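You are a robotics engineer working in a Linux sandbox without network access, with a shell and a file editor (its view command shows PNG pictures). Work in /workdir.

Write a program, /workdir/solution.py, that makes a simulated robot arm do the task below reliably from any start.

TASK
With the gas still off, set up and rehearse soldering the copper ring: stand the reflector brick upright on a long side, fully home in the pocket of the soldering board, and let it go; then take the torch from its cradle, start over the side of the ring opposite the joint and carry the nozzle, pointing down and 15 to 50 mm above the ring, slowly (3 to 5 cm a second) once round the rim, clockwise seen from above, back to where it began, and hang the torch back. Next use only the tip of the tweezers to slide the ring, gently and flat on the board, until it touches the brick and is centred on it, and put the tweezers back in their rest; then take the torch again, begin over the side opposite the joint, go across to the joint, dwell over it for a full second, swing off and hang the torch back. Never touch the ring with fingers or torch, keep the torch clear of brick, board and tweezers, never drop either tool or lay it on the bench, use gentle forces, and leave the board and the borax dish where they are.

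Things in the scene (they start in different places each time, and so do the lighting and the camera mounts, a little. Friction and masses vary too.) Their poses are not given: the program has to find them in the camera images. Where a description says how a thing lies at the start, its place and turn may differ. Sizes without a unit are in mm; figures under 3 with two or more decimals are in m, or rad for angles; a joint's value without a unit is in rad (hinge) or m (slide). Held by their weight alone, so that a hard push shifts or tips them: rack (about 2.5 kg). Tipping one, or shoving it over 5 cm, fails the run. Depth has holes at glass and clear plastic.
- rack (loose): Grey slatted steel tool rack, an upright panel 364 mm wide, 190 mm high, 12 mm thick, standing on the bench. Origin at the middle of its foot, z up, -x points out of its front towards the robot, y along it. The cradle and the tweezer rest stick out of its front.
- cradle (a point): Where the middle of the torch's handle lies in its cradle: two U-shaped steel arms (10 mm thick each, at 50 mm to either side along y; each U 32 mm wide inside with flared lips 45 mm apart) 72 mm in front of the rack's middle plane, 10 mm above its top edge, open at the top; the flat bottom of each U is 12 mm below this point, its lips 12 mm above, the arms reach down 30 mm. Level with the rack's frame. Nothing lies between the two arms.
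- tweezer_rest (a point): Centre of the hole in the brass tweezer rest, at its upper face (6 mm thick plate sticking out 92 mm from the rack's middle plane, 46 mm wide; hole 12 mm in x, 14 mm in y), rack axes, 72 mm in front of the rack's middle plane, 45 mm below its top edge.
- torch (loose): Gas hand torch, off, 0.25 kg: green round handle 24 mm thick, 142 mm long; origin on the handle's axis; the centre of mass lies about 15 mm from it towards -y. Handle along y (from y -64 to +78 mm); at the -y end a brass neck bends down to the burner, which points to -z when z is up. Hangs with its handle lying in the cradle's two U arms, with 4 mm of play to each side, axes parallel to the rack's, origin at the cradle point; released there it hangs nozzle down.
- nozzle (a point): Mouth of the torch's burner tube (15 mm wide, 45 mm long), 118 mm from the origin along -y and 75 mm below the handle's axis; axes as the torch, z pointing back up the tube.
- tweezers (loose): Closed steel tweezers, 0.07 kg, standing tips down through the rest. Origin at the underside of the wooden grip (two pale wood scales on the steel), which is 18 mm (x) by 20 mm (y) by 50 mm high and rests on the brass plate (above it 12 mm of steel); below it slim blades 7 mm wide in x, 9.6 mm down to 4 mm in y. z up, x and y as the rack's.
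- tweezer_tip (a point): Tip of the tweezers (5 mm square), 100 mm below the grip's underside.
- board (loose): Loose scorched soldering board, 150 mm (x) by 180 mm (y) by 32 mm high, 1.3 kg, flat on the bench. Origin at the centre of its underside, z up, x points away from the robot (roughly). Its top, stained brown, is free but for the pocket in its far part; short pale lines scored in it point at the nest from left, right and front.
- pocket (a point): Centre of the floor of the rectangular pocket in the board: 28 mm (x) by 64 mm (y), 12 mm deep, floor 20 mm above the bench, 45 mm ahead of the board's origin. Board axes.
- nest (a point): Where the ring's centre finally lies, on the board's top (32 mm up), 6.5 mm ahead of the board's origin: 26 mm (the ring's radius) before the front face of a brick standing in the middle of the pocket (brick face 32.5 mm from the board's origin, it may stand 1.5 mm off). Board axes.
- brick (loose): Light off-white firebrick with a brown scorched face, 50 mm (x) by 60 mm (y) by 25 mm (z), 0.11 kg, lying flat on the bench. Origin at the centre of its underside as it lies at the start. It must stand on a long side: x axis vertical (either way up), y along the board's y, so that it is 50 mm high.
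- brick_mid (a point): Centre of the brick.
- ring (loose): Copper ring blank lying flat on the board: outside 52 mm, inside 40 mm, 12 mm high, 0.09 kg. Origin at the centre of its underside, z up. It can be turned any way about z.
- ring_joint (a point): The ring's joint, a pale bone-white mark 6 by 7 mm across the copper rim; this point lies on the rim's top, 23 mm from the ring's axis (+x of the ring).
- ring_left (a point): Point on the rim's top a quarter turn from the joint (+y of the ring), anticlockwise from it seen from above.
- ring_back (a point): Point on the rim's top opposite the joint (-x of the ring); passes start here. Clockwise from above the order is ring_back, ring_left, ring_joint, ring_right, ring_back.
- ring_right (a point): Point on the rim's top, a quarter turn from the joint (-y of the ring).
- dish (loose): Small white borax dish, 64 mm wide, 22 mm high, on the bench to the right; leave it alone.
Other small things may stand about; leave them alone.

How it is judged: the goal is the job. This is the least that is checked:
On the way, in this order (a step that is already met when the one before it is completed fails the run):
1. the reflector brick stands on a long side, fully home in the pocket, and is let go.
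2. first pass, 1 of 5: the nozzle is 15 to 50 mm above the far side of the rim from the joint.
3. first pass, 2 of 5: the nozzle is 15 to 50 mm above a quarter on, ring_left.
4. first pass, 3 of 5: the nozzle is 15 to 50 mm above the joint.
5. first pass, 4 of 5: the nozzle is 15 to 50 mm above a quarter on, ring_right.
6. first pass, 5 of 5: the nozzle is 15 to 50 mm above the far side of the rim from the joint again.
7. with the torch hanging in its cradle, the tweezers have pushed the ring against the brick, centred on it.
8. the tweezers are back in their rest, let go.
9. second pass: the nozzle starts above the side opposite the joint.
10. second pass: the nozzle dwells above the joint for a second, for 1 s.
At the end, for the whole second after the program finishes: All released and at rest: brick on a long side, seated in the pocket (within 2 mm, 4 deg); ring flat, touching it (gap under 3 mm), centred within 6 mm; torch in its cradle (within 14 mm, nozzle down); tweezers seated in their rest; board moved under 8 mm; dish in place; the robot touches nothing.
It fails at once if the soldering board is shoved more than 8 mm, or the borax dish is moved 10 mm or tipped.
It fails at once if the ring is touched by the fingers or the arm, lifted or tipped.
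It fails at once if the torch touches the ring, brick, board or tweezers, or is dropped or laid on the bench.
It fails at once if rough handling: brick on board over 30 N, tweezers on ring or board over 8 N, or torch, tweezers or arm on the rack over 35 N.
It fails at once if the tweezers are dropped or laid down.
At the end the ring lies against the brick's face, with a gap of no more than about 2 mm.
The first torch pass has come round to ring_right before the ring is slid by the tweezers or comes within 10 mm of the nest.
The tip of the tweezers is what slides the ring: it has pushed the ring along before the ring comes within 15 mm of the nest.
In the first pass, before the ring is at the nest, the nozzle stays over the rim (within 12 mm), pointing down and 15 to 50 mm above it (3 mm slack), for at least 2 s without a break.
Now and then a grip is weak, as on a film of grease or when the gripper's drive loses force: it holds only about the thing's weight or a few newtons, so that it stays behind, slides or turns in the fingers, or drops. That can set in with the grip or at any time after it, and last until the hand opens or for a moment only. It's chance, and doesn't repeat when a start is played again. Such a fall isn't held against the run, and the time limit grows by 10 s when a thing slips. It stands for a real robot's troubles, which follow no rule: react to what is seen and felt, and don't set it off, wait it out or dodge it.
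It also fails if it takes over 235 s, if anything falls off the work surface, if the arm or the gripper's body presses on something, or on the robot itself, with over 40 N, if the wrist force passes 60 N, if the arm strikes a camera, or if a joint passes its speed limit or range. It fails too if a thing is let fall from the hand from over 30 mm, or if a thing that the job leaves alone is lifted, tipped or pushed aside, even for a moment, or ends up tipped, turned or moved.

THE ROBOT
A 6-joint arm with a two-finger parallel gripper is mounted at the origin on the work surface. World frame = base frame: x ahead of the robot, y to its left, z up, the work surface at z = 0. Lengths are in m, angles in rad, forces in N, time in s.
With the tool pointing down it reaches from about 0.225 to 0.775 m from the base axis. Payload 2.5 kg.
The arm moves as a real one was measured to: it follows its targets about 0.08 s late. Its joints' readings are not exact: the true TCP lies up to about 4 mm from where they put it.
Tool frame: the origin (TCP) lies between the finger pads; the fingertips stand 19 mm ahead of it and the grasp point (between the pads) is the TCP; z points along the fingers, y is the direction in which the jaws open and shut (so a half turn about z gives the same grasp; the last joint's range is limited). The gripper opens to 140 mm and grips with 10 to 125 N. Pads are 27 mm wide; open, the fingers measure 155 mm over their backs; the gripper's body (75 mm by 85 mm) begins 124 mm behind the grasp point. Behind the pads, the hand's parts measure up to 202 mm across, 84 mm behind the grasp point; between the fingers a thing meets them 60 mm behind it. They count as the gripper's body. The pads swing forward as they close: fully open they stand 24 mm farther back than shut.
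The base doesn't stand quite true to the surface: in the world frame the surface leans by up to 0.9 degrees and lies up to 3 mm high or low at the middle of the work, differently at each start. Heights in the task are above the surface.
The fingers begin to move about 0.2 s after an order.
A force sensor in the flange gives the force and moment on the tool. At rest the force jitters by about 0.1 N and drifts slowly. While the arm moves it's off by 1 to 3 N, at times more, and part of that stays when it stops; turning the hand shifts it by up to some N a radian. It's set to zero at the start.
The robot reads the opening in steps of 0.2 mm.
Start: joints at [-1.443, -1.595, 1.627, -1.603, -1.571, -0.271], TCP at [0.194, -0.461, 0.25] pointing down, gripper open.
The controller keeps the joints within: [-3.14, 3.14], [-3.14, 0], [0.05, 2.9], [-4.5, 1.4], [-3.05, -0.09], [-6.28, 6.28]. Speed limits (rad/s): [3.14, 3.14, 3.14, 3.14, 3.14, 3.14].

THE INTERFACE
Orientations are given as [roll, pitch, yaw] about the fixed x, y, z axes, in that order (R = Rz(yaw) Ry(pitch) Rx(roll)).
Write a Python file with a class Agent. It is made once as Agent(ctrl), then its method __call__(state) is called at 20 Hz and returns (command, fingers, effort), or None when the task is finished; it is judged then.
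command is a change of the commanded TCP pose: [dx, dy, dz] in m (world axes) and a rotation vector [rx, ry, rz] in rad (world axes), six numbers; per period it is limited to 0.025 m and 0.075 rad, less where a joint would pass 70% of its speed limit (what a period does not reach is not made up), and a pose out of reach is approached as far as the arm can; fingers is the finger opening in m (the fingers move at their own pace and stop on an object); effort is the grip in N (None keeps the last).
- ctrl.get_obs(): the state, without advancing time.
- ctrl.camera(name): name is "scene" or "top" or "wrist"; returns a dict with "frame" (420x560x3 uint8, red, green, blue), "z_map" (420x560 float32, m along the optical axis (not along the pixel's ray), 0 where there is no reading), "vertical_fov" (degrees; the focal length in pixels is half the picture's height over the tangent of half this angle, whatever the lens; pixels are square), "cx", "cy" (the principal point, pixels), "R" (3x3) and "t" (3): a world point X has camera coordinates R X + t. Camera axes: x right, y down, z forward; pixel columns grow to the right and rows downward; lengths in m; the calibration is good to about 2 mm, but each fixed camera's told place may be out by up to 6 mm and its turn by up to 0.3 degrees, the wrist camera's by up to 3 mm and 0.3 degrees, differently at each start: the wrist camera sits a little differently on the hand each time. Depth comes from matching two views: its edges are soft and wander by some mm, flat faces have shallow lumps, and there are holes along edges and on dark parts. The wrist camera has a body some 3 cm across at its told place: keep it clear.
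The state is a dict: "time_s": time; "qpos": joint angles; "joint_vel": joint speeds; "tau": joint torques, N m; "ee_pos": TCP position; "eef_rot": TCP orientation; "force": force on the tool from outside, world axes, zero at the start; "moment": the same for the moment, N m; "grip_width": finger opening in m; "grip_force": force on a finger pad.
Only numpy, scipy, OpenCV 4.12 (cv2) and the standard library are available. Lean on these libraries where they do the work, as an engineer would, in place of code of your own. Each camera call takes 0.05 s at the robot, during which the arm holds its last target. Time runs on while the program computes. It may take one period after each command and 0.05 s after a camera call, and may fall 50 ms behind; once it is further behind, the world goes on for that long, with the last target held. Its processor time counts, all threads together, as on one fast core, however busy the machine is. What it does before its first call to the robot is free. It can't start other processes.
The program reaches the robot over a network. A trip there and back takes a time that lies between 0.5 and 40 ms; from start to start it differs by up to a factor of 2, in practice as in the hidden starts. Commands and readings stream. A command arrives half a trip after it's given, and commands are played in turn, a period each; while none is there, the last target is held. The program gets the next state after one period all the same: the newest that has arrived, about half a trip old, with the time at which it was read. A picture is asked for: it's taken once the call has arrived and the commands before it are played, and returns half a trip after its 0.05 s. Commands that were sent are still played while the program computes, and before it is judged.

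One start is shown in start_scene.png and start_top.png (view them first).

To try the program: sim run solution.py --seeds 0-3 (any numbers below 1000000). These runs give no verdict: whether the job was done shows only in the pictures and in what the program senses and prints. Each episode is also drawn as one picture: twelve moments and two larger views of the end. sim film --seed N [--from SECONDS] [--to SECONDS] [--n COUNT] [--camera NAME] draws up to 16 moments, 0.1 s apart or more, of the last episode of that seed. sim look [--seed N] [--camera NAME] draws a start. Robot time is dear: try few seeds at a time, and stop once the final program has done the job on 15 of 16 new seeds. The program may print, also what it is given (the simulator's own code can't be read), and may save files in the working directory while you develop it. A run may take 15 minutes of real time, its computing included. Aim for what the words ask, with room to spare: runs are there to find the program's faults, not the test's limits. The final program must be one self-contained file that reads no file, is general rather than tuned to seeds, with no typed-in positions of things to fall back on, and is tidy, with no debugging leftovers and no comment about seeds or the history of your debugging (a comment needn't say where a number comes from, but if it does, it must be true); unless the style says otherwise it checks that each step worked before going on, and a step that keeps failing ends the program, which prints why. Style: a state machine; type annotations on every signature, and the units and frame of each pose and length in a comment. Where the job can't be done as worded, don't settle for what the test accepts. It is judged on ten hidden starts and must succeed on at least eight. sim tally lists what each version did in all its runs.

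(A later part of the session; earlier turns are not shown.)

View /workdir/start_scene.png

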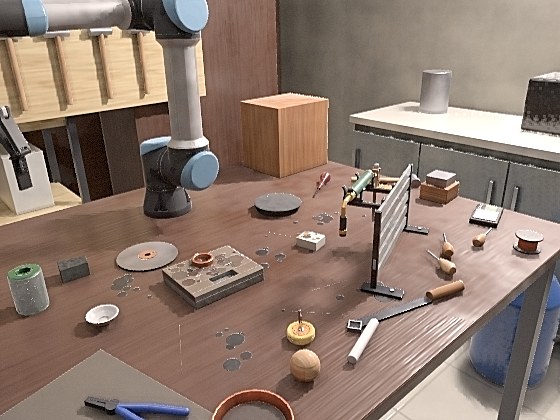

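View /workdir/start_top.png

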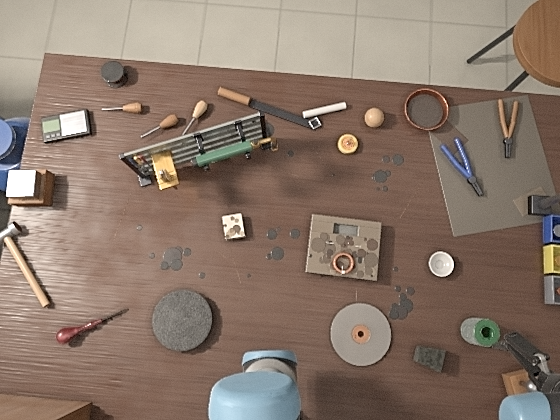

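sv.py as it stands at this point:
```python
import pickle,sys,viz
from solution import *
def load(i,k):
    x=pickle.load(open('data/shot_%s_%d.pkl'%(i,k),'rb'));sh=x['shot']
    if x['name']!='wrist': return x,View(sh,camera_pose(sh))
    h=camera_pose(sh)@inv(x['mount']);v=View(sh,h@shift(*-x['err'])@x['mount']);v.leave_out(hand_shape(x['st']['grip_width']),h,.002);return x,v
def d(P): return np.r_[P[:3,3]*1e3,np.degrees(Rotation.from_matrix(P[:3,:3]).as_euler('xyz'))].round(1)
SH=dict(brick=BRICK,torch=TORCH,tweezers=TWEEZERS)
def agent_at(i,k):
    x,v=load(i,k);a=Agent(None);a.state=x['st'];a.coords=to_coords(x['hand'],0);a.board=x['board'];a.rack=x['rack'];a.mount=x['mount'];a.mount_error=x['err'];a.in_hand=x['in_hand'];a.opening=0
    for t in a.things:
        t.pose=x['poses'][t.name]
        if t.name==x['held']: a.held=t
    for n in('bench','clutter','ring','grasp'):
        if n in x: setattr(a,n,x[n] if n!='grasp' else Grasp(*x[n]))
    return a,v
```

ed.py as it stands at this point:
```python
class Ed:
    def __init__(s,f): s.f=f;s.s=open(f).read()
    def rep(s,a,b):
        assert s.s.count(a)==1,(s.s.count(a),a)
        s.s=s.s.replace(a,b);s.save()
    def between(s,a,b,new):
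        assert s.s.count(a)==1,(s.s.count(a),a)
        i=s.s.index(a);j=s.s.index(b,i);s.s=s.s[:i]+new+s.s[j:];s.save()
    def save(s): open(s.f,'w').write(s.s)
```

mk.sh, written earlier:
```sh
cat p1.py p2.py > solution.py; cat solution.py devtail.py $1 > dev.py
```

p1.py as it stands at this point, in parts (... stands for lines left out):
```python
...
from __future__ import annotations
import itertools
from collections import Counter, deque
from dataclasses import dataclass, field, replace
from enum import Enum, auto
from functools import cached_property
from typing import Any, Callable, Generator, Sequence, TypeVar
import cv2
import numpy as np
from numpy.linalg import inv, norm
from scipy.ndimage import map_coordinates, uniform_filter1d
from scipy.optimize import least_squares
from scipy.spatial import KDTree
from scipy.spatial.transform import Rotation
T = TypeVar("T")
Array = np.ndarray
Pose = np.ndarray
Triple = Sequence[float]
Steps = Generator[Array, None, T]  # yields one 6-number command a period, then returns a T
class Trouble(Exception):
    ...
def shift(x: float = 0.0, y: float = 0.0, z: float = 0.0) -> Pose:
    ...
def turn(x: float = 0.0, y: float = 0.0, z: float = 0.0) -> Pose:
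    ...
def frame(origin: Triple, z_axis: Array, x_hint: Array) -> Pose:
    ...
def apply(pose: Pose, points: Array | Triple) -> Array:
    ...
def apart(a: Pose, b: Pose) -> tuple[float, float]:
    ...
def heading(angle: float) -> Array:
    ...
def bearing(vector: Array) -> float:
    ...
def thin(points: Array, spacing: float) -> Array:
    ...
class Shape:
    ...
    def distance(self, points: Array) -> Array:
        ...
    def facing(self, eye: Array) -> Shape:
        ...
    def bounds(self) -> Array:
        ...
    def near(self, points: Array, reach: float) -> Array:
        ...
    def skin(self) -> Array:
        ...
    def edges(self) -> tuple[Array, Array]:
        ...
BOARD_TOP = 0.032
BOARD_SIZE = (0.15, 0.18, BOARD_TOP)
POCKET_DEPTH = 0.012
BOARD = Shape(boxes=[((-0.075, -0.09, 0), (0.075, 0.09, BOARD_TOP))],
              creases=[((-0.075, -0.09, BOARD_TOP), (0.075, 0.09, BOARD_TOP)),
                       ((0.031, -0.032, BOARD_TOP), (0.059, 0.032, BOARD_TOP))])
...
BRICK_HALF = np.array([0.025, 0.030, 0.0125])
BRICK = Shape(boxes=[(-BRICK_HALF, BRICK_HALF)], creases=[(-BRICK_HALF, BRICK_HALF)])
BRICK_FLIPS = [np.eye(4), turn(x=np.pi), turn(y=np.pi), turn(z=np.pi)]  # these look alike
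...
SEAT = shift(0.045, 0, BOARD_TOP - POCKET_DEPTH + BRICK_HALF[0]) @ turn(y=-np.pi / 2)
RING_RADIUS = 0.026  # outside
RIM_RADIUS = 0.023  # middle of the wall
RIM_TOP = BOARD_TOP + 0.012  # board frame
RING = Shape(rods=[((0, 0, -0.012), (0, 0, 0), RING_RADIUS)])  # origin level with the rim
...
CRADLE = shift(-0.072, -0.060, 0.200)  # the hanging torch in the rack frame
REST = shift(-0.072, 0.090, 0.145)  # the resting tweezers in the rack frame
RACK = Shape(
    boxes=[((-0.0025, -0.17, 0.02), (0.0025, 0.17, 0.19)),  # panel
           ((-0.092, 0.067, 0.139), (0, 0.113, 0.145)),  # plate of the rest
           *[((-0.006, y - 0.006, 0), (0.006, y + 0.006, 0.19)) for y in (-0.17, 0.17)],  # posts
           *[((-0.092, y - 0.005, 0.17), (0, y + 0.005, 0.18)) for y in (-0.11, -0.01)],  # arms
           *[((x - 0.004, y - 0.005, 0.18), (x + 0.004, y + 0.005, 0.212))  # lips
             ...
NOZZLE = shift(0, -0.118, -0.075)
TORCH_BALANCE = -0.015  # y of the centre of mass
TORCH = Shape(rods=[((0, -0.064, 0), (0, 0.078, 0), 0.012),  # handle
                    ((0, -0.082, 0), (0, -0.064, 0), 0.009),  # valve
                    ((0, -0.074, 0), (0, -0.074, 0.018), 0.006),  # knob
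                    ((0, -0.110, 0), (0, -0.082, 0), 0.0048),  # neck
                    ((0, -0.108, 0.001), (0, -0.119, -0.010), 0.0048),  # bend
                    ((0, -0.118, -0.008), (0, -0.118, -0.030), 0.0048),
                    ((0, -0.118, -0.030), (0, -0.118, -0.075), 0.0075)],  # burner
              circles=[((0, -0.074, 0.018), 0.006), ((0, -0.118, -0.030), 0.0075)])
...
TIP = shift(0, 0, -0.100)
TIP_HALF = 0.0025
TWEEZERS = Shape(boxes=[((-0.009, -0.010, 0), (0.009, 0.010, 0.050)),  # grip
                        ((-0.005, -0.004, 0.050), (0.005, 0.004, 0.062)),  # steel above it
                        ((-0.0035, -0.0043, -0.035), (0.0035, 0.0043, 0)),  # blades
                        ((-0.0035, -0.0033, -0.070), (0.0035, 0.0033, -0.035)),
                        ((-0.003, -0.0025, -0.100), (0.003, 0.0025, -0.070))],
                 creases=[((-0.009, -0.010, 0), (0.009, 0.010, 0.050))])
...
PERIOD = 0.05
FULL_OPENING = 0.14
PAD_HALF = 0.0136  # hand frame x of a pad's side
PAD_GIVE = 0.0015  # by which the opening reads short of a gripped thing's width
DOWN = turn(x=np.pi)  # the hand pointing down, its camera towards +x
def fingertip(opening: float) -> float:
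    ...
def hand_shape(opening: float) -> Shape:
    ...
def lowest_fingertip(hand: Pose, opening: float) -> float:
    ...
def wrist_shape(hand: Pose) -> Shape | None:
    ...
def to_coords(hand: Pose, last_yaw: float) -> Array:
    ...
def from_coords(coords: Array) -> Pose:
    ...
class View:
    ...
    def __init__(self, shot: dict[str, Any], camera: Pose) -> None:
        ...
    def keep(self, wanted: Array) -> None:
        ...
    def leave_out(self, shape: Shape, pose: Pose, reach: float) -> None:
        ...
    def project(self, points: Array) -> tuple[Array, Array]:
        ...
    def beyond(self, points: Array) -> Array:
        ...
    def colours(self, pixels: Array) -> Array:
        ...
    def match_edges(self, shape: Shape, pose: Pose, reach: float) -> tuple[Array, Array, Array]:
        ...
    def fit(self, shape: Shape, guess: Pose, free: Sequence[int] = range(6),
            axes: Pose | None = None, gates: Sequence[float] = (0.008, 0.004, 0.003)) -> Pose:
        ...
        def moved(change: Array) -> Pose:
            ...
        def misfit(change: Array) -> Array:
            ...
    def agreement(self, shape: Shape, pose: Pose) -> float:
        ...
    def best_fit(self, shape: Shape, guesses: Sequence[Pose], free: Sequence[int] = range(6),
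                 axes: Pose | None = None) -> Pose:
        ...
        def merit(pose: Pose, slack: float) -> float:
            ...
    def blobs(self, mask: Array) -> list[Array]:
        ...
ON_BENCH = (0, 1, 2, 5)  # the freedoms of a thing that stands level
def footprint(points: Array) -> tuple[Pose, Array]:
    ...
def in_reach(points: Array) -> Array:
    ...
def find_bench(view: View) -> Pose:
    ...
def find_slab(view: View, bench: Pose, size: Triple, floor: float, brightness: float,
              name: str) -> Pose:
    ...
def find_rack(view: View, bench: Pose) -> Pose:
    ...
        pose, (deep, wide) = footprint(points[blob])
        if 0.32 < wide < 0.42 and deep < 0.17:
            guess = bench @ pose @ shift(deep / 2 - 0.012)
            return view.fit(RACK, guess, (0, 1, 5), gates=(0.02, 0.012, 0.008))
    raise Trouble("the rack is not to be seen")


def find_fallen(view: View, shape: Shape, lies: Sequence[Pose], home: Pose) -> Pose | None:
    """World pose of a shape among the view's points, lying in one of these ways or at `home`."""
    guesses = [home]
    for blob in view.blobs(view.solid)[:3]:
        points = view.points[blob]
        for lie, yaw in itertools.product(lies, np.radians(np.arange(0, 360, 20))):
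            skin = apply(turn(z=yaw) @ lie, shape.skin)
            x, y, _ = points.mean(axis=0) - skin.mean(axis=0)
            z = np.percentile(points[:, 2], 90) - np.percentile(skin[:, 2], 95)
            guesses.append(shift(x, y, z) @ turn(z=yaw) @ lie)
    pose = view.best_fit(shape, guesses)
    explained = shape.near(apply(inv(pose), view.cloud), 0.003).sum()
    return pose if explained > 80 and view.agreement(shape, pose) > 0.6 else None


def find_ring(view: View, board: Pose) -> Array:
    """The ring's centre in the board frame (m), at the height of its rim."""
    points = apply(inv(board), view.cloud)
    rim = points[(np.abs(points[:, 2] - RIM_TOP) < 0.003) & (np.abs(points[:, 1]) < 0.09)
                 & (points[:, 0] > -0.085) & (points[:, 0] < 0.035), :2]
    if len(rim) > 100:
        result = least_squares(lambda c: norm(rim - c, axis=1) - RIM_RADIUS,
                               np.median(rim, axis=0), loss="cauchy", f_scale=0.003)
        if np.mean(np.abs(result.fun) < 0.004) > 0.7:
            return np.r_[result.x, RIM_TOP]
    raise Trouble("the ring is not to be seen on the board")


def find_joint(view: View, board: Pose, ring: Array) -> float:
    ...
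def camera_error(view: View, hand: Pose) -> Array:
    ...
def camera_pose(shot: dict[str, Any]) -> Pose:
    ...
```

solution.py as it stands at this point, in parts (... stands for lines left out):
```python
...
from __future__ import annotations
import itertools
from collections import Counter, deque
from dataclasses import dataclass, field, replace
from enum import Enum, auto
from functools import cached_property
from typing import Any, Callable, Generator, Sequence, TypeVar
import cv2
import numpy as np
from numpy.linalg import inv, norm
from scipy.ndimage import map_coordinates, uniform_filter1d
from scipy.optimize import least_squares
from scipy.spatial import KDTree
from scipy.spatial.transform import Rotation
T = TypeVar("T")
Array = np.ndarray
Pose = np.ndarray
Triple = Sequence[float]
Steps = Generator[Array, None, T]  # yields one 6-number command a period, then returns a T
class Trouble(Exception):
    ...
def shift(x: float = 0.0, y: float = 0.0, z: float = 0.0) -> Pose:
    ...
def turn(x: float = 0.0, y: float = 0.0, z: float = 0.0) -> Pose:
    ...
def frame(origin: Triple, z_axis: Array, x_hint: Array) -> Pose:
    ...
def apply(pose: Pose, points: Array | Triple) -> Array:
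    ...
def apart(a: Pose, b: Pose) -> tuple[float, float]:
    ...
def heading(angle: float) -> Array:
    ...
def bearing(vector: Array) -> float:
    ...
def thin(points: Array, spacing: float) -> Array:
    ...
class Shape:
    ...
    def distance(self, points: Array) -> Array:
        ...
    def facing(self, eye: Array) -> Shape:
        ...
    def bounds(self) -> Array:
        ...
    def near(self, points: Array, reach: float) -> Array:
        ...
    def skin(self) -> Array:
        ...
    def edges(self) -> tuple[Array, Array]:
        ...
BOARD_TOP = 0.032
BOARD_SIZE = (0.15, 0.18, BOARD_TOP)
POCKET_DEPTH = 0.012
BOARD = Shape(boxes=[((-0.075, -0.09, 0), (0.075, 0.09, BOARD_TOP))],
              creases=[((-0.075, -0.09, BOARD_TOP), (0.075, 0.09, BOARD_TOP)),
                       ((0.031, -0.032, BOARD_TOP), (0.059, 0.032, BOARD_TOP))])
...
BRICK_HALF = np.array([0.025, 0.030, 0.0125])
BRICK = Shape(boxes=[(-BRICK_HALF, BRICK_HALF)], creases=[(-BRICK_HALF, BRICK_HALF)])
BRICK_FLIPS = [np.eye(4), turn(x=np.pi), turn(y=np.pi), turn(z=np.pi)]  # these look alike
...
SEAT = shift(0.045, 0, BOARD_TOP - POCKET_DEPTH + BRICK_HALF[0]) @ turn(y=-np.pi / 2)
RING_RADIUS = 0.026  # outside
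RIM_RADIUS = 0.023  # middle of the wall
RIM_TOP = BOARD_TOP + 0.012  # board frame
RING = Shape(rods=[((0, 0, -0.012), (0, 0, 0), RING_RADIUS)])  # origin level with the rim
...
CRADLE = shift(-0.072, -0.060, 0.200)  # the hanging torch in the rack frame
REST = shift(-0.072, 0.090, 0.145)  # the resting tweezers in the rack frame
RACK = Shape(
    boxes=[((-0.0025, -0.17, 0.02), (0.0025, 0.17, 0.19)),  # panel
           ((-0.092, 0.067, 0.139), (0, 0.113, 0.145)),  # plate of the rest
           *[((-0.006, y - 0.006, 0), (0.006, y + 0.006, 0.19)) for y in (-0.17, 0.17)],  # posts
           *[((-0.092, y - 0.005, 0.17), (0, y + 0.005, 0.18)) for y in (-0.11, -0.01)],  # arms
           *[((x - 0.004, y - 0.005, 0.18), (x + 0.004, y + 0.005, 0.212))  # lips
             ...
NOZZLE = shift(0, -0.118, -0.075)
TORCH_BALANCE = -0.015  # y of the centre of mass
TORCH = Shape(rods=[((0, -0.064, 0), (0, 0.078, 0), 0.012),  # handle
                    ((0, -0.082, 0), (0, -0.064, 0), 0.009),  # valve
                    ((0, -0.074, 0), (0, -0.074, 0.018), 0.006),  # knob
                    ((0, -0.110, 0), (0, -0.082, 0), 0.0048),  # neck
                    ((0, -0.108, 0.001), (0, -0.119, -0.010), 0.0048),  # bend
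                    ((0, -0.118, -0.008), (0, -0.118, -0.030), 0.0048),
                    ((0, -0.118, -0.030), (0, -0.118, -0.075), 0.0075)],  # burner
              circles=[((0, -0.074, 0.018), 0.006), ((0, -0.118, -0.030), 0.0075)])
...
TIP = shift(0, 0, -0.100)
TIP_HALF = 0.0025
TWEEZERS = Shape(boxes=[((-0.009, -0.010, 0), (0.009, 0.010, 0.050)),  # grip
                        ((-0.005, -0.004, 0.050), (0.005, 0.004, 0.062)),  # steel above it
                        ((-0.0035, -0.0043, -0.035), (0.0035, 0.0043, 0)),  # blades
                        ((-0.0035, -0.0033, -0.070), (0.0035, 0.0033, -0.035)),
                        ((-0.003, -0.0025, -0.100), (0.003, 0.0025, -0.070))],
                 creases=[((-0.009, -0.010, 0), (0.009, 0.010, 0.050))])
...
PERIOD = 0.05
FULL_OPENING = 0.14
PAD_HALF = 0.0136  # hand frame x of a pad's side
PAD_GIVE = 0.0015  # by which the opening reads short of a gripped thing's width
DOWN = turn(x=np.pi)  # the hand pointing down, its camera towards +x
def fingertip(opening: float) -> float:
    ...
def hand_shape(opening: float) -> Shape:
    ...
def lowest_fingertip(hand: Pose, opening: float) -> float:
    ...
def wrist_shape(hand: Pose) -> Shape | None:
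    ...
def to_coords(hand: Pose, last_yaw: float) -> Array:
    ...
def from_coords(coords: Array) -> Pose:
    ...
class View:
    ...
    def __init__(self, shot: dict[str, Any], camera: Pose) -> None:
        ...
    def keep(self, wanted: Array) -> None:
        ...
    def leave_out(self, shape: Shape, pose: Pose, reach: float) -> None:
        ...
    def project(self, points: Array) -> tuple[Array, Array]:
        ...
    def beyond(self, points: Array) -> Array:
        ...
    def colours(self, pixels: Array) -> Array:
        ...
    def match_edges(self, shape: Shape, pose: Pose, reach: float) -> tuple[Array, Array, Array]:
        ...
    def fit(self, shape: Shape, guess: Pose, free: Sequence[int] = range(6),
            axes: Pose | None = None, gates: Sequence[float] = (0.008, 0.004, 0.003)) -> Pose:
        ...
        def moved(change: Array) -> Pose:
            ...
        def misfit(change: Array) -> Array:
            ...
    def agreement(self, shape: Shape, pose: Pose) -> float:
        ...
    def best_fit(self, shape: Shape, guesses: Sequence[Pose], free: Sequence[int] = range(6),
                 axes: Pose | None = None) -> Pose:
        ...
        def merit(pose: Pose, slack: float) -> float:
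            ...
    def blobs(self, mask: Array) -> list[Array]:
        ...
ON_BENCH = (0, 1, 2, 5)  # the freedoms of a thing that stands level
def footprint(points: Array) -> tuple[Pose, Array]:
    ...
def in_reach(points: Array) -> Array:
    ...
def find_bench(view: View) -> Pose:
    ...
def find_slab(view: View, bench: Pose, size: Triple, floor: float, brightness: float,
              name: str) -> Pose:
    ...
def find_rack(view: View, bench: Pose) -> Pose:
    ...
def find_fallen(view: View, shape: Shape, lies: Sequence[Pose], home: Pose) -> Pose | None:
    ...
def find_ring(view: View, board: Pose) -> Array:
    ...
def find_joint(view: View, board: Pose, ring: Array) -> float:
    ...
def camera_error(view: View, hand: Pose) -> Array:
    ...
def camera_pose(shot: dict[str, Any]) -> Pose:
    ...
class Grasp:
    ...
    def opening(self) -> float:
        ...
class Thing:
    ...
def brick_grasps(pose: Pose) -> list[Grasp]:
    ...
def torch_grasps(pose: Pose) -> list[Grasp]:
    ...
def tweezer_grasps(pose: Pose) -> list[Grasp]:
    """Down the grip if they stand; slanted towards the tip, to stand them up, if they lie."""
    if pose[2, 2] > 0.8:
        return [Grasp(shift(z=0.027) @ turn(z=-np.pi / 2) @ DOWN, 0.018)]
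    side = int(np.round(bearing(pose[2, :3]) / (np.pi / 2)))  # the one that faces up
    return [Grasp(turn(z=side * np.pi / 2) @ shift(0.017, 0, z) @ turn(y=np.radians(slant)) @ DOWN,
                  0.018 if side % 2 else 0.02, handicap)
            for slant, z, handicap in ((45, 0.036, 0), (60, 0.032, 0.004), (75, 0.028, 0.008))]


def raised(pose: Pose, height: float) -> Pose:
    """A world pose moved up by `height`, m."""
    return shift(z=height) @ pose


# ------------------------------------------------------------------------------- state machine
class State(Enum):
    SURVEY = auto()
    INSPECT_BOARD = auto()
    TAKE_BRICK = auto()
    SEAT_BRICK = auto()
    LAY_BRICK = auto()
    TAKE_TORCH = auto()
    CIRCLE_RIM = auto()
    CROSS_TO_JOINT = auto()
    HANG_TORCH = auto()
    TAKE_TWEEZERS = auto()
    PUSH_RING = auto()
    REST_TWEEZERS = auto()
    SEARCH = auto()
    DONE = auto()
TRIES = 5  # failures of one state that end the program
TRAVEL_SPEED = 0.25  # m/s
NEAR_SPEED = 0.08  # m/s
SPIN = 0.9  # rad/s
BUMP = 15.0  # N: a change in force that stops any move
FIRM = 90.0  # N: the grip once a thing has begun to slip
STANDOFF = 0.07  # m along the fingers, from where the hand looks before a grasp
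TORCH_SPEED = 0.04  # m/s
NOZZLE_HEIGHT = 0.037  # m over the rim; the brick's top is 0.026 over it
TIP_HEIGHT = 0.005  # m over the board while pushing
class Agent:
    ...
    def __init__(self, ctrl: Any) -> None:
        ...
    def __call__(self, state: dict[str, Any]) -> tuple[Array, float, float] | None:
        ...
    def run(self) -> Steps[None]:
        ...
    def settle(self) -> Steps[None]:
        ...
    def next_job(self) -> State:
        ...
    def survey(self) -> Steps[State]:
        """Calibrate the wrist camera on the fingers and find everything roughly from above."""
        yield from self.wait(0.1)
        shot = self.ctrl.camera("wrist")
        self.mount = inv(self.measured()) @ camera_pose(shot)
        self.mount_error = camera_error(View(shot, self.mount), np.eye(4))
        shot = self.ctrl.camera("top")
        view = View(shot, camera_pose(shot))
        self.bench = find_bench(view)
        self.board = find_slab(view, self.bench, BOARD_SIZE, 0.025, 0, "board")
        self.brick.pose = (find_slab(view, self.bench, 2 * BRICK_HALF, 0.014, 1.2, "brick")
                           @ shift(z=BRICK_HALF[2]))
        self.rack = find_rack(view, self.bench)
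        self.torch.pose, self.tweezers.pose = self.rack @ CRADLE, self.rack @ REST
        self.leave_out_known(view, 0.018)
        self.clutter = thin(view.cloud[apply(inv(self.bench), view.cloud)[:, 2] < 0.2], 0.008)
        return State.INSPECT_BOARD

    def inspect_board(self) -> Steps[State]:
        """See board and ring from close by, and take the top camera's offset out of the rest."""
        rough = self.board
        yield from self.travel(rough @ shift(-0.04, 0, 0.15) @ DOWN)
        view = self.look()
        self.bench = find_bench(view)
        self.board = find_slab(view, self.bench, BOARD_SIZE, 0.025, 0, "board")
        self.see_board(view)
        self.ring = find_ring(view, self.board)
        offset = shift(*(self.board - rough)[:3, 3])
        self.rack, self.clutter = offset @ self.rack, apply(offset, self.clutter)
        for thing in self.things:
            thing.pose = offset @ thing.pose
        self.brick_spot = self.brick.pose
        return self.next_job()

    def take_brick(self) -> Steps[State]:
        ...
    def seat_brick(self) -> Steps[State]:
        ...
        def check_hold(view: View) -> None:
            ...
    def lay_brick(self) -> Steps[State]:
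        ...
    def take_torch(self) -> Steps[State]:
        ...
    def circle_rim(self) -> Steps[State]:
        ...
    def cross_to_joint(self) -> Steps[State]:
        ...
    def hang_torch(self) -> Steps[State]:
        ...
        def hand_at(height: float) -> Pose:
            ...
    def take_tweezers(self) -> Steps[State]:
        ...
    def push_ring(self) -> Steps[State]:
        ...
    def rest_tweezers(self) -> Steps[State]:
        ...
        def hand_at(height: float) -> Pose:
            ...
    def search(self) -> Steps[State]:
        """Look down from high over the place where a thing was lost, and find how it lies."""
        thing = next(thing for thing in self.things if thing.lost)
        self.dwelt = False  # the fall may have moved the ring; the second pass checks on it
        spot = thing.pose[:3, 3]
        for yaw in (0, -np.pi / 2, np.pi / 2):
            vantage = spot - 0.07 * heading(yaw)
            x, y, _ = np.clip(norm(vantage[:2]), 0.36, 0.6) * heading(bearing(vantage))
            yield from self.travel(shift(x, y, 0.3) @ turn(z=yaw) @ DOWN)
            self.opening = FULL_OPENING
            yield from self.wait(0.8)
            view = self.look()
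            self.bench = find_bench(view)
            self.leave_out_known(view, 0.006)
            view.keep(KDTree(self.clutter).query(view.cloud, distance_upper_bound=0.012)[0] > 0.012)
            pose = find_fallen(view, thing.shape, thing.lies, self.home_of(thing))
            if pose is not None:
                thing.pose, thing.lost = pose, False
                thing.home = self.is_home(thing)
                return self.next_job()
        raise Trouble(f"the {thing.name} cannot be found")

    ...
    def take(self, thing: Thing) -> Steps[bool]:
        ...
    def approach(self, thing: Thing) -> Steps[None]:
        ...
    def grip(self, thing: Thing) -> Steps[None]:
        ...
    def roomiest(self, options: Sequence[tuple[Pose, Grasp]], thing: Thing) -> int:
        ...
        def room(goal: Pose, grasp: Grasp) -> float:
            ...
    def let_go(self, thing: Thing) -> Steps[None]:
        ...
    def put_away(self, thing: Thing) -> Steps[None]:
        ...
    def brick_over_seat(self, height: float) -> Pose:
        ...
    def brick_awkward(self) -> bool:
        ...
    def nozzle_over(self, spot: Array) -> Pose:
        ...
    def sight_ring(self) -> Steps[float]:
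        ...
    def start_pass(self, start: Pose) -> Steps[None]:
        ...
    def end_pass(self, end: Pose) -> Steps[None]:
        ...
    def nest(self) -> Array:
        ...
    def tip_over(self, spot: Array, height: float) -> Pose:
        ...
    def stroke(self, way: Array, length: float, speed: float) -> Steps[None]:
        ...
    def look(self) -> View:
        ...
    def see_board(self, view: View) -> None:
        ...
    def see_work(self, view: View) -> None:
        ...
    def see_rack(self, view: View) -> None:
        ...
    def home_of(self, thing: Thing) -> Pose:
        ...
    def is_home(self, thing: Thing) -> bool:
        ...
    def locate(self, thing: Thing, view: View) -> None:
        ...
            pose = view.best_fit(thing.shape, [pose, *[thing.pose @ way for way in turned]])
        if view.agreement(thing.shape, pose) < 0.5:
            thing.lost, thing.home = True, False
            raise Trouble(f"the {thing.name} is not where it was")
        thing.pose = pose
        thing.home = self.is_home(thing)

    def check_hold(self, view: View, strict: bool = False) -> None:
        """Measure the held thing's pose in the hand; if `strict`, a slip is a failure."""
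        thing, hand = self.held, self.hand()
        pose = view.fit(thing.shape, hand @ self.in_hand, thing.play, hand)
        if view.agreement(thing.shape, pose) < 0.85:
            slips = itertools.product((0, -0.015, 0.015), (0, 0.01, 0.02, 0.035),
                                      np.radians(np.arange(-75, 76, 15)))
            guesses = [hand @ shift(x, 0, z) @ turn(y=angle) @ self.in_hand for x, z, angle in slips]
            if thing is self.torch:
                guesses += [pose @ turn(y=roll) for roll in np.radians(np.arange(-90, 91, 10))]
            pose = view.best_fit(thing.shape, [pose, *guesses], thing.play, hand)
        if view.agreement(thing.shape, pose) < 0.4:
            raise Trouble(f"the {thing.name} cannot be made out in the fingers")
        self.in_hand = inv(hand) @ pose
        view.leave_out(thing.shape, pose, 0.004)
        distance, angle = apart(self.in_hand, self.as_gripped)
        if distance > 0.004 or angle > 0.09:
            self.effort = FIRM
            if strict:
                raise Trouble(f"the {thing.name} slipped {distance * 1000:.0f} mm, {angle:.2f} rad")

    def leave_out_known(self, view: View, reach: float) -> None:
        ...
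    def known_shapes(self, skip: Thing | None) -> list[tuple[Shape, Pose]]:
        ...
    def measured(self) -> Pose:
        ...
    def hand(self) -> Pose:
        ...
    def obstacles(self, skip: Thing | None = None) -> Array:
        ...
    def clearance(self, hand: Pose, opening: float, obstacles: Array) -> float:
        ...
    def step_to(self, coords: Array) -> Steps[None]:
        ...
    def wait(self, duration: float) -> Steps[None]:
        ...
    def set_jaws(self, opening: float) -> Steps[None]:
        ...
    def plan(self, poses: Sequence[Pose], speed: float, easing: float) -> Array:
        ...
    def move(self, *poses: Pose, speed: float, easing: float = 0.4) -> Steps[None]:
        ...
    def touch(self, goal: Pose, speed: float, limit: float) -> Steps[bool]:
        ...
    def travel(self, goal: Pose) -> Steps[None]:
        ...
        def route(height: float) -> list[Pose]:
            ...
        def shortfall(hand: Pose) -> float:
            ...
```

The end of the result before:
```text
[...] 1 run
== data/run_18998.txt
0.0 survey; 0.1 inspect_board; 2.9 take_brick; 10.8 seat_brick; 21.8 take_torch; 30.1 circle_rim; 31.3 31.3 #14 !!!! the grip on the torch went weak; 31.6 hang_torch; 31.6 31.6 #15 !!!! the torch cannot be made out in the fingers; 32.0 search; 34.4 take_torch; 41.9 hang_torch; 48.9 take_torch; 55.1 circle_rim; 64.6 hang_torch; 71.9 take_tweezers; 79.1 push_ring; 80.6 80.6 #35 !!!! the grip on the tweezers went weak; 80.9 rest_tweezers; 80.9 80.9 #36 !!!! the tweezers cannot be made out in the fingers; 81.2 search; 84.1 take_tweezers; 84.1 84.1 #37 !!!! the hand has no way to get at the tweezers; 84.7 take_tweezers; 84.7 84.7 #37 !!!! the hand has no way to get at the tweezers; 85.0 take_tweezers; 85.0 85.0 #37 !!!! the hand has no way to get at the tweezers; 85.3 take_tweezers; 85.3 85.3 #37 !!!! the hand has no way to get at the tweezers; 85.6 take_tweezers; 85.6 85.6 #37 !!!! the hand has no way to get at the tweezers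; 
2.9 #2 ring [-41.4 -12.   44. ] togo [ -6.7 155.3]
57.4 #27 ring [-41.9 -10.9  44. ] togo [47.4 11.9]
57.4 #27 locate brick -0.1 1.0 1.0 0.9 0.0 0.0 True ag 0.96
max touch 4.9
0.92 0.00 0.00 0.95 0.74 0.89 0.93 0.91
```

```bash
cd /workdir; sed -n '/ search/,/circle_rim/p' data/run_18998.txt | head -32; python3 - <<'E'
from sv import *
x,v=load(18998,37);a,_=agent_at(18998,38);P=a.tweezers.pose;print(d(P),d(a.bench))
im=viz.up(viz.rgb(x['shot']),2)
for q in v.project(apply(P,TWEEZERS.skin[::4]))[0]: cv2.circle(im,tuple(((q+.5)*2-.5).round().astype(int)),1,(255,0,0),-1)
cv2.imwrite('m.png',np.hstack([im,viz.up(viz.rgb(x['shot']),2)]))
for g in tweezer_grasps(P): h=P@g.hand;print(d(h),h[2,2],wrist_shape(h) is None,wrist_shape(h@shift(z=-.07)) is None,apply(h,(0,0,-.3946)),lowest_fingertip(inv(a.bench)@h,g.width))
E
```

View /workdir/m.png

```text
32.0 #15 >>>> search
34.4 #16 >>>> take_torch
36.9 #17 locate torch 370.1 62.8 28.9 -57.7 -78.2 87.4 False ag 0.99
39.0 #17 touch False left 0.0 peak 1.2 end [-0.3  0.2  0.4]
40.3 #18 hold torch -15.0 -0.0 10.2 -178.0 83.8 -88.0 ag 0.98 w 20.7 f 49
40.9 #19 hold torch -15.5 -0.0 10.7 -179.2 83.6 -89.2 ag 0.98 w 20.7 f 49
41.9 #19 >>>> hang_torch
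41.9 #20 hold torch -15.4 0.0 10.6 -178.0 83.7 -88.0 ag 0.95 w 20.7 f 49
44.4 #21 hold torch -15.2 0.0 10.9 -179.5 83.4 -89.5 ag 0.91 w 20.7 f 49
44.4 #21 rack 580.5 326.3 1.2 0.1 0.6 18.5 ag 0.95
46.9 #21 touch True left 3.7 peak 4.9 end [-0.5 -0.1 -0.3]
46.9 #22 hold torch -15.3 0.0 11.0 -174.9 83.5 -85.0 ag 0.92 w 20.7 f 49
48.9 #23 rack 580.0 325.8 1.2 0.1 0.6 18.7 ag 0.91
48.9 #23 locate torch 3.9 -11.8 0.3 -0.0 0.0 -0.0 True ag 0.88
48.9 #23 >>>> take_torch
50.0 #24 rack 580.3 325.8 1.0 0.1 0.6 18.6 ag 0.95
50.0 #24 locate torch 3.6 -11.5 0.1 0.0 0.0 -0.0 True ag 0.74
52.1 #24 touch False left 0.0 peak 0.9 end [-0.1  0.4  0.8]
53.4 #25 hold torch -14.6 0.0 -8.2 -179.5 9.1 -90.0 ag 0.96 w 21.9 f 49
54.1 #26 hold torch -14.5 0.0 -7.6 -179.5 8.9 -90.0 ag 0.96 w 22.3 f 34
55.1 #26 >>>> circle_rim
81.2 #36 >>>> search
84.1 #37 >>>> take_tweezers
84.1 #37 !!!! the hand has no way to get at the tweezers
84.7 #37 >>>> take_tweezers
84.7 #37 !!!! the hand has no way to get at the tweezers
85.0 #37 >>>> take_tweezers
85.0 #37 !!!! the hand has no way to get at the tweezers
85.3 #37 >>>> take_tweezers
85.3 #37 !!!! the hand has no way to get at the tweezers
85.6 #37 >>>> take_tweezers
85.6 #37 !!!! the hand has no way to get at the tweezers
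[ 18.7 458.1 108.7 178.9   0.4  -0.4] [ 0.   0.   8.9 -0.1  1.  -0. ]
[ 18.3 440.4  73.   -0.6 -46.1 -89.9] 0.6938619872867197 True True [ 0.0146  0.1563 -0.2008] 0.06846603132659418
[ 18.3 440.5  77.   -0.8 -61.1 -89.6] 0.4838506237162923 True True [ 0.0148  0.0952 -0.1139] 0.06638352867839013
[ 18.4 440.6  81.   -1.7 -76.1 -88.7] 0.24086563974056147 True True [ 0.0153  0.0576 -0.014 ] 0.0644850341321953
```

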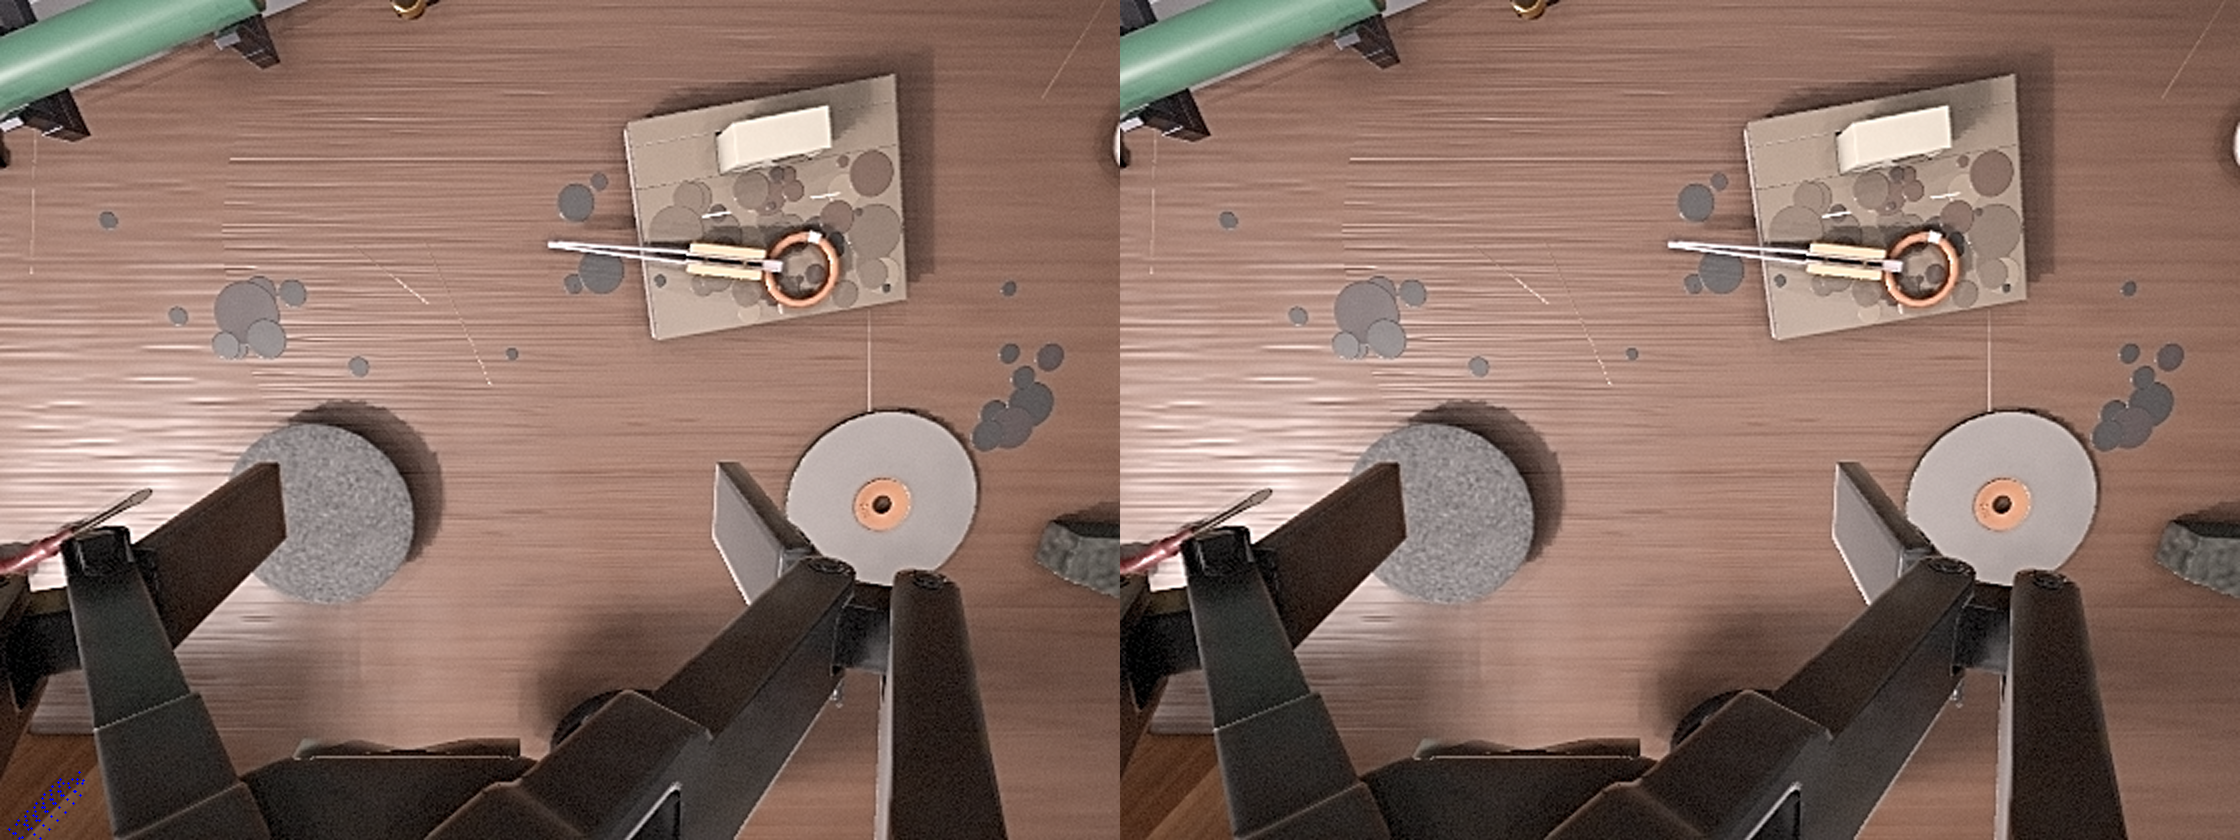

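```bash
cd /workdir; python3 - <<'E'
from ed import *
e=Ed('p1.py')
e.between("def find_fallen(","def find_ring(",'''def find_fallen(view: View, shape: Shape, lies: Sequence[Pose], home: Pose) -> Pose | None:
    """World pose of a shape among the view's points, lying in one of these ways or at `home`."""
    for blob in view.blobs(view.solid)[:4]:
        points = view.points[blob]
        guesses = [home]
        for lie, yaw in itertools.product(lies, np.radians(np.arange(0, 360, 15))):
            skin = apply(turn(z=yaw) @ lie, shape.skin)
            x, y, _ = points.mean(axis=0) - skin.mean(axis=0)
            z = np.percentile(points[:, 2], 90) - np.percentile(skin[:, 2], 95)
            guesses.append(shift(x, y, z) @ turn(z=yaw) @ lie)
        pose = view.best_fit(shape, guesses)
        explained = shape.near(apply(inv(pose), points), 0.004).mean()
        if explained > 0.5 and view.agreement(shape, pose) > 0.55:
            return pose
    return None


''')
e=Ed('p2.py')
e.rep('''            self.bench = find_bench(view)
            self.leave_out_known(view, 0.006)
            view.keep(KDTree(self.clutter).query(view.cloud, distance_upper_bound=0.012)[0] > 0.012)
            pose = find_fallen(view, thing.shape, thing.lies, self.home_of(thing))
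            if pose is not None:
                thing.pose, thing.lost = pose, False
                thing.home = self.is_home(thing)
                return self.next_job()
''','''            if self.spot(thing, self.look()):
                return self.next_job()
''')
e.rep('''            yield from self.wait(0.8)
            view = self.look()
''','''            yield from self.wait(0.8)
''')
e.rep("    def check_hold(self, view: View, strict",'''    def spot(self, thing: Thing, view: View) -> bool:
        """Try to find a lost thing among what is new within 0.3 m of where it was lost."""
        self.bench = find_bench(view)
        view.keep(norm(view.cloud[:, :2] - thing.pose[:2, 3], axis=1) < 0.3)
        self.leave_out_known(view, 0.006)
        view.keep(KDTree(self.clutter).query(view.cloud, distance_upper_bound=0.012)[0] > 0.012)
        pose = find_fallen(view, thing.shape, thing.lies, self.home_of(thing))
        if pose is not None:
            thing.pose, thing.lost = pose, False
            thing.home = self.is_home(thing)
        return not thing.lost

    def check_hold(self, view: View, strict''')
e.between("    return [Grasp(turn(z=side","def raised(",'''    return [Grasp(turn(z=side * np.pi / 2) @ shift(0.017, 0, z - further)
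                  @ turn(y=np.radians(slant)) @ DOWN,
                  0.018 if side % 2 else 0.02, handicap + further / 4)
            for slant, z, handicap in ((45, 0.036, 0), (60, 0.032, 0.004), (75, 0.028, 0.008))
            for further in (0, 0.012)]


''')
e.rep("        spot = thing.pose[:3, 3]\n","")
e.rep("vantage = spot - ","vantage = thing.pose[:3, 3] - ")
E
sh mk.sh inj1.py; cat > t5.py <<'E'
from sv import *
import time
i=sys.argv[1];k=int(sys.argv[2]);name=sys.argv[3]
x,v=load(i,k);a,v=agent_at(i,k);t=getattr(a,name);t.lost=True;t0=time.time();print(a.spot(t,v),time.time()-t0);P=t.pose;print(d(P),v.agreement(t.shape,P),[b.sum() for b in v.blobs(v.solid)])
im=viz.up(viz.rgb(x['shot']),2);m=viz.rgb(x['shot']);m[v.solid]=(0,255,0)
for q in v.project(apply(P,t.shape.skin[::3]))[0]: cv2.circle(im,tuple(((q+.5)*2-.5).round().astype(int)),1,(255,0,0),-1)
cv2.imwrite('m.png',np.hstack([im,viz.up(m,2)]))
ob=a.obstacles(t)
for g in t.grasps(P): h=P@g.hand;print(d(h),a.clearance(h,g.opening,ob),lowest_fingertip(inv(a.bench)@h,g.width))
E
python3 t5.py 18998 37 tweezers; python3 - <<'E'
import pickle
L=pickle.load(open('/workdir/data/run_18998.pkl','rb'))
print([(round(st['time_s'],1),round(st['grip_force'])) for st,c,cur,h in L[::3] if 53<st['time_s']<60])
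E
```

View /workdir/m.png

```text
True 0.30076074600219727
[439.8 -31.4  39.6  77.6   4.   -8.3] 0.943502824858757 [np.int64(608), np.int64(151)]
[ 436.9  -62.8   63.8 -175.2  -32.5   79.1] 0.007509172018493101 0.03795744349508755
[ 438.4  -51.2   61.3 -175.2  -32.5   79.1] 0.005093901039898386 0.035441785244753124
[ 437.4  -58.9   63.  -175.8  -17.6   80.4] 0.007729007940492311 0.03820785913488562
[ 438.9  -47.3   60.4 -175.8  -17.6   80.4] 0.005109869957984734 0.035692200884551196
[ 437.9  -55.1   62.1 -176.    -2.6   81.5] 0.009473783527842465 0.039967749356391205
[ 439.4  -43.4   59.6 -176.    -2.6   81.5] 0.006975068225768637 0.03745209110605678
[(53.0, 49), (53.2, 49), (53.3, 49), (53.6, 91), (53.7, 35), (53.9, 34), (54.0, 34), (54.2, 34), (54.4, 34), (54.5, 34), (54.7, 34), (54.8, 34), (55.0, 34), (55.2, 34), (55.3, 34), (55.5, 34), (55.6, 34), (55.8, 34), (55.9, 34), (56.1, 34), (56.2, 34), (56.4, 34), (56.5, 34), (56.7, 34), (56.8, 34), (57.0, 34), (57.1, 34), (57.3, 34), (57.4, 34), (57.8, 34), (57.9, 34), (58.1, 34), (58.2, 34), (58.4, 34), (58.5, 34), (58.7, 34), (58.8, 34), (59.0, 34), (59.1, 34), (59.3, 34), (59.4, 34), (59.6, 34), (59.7, 34), (59.9, 34)]
```

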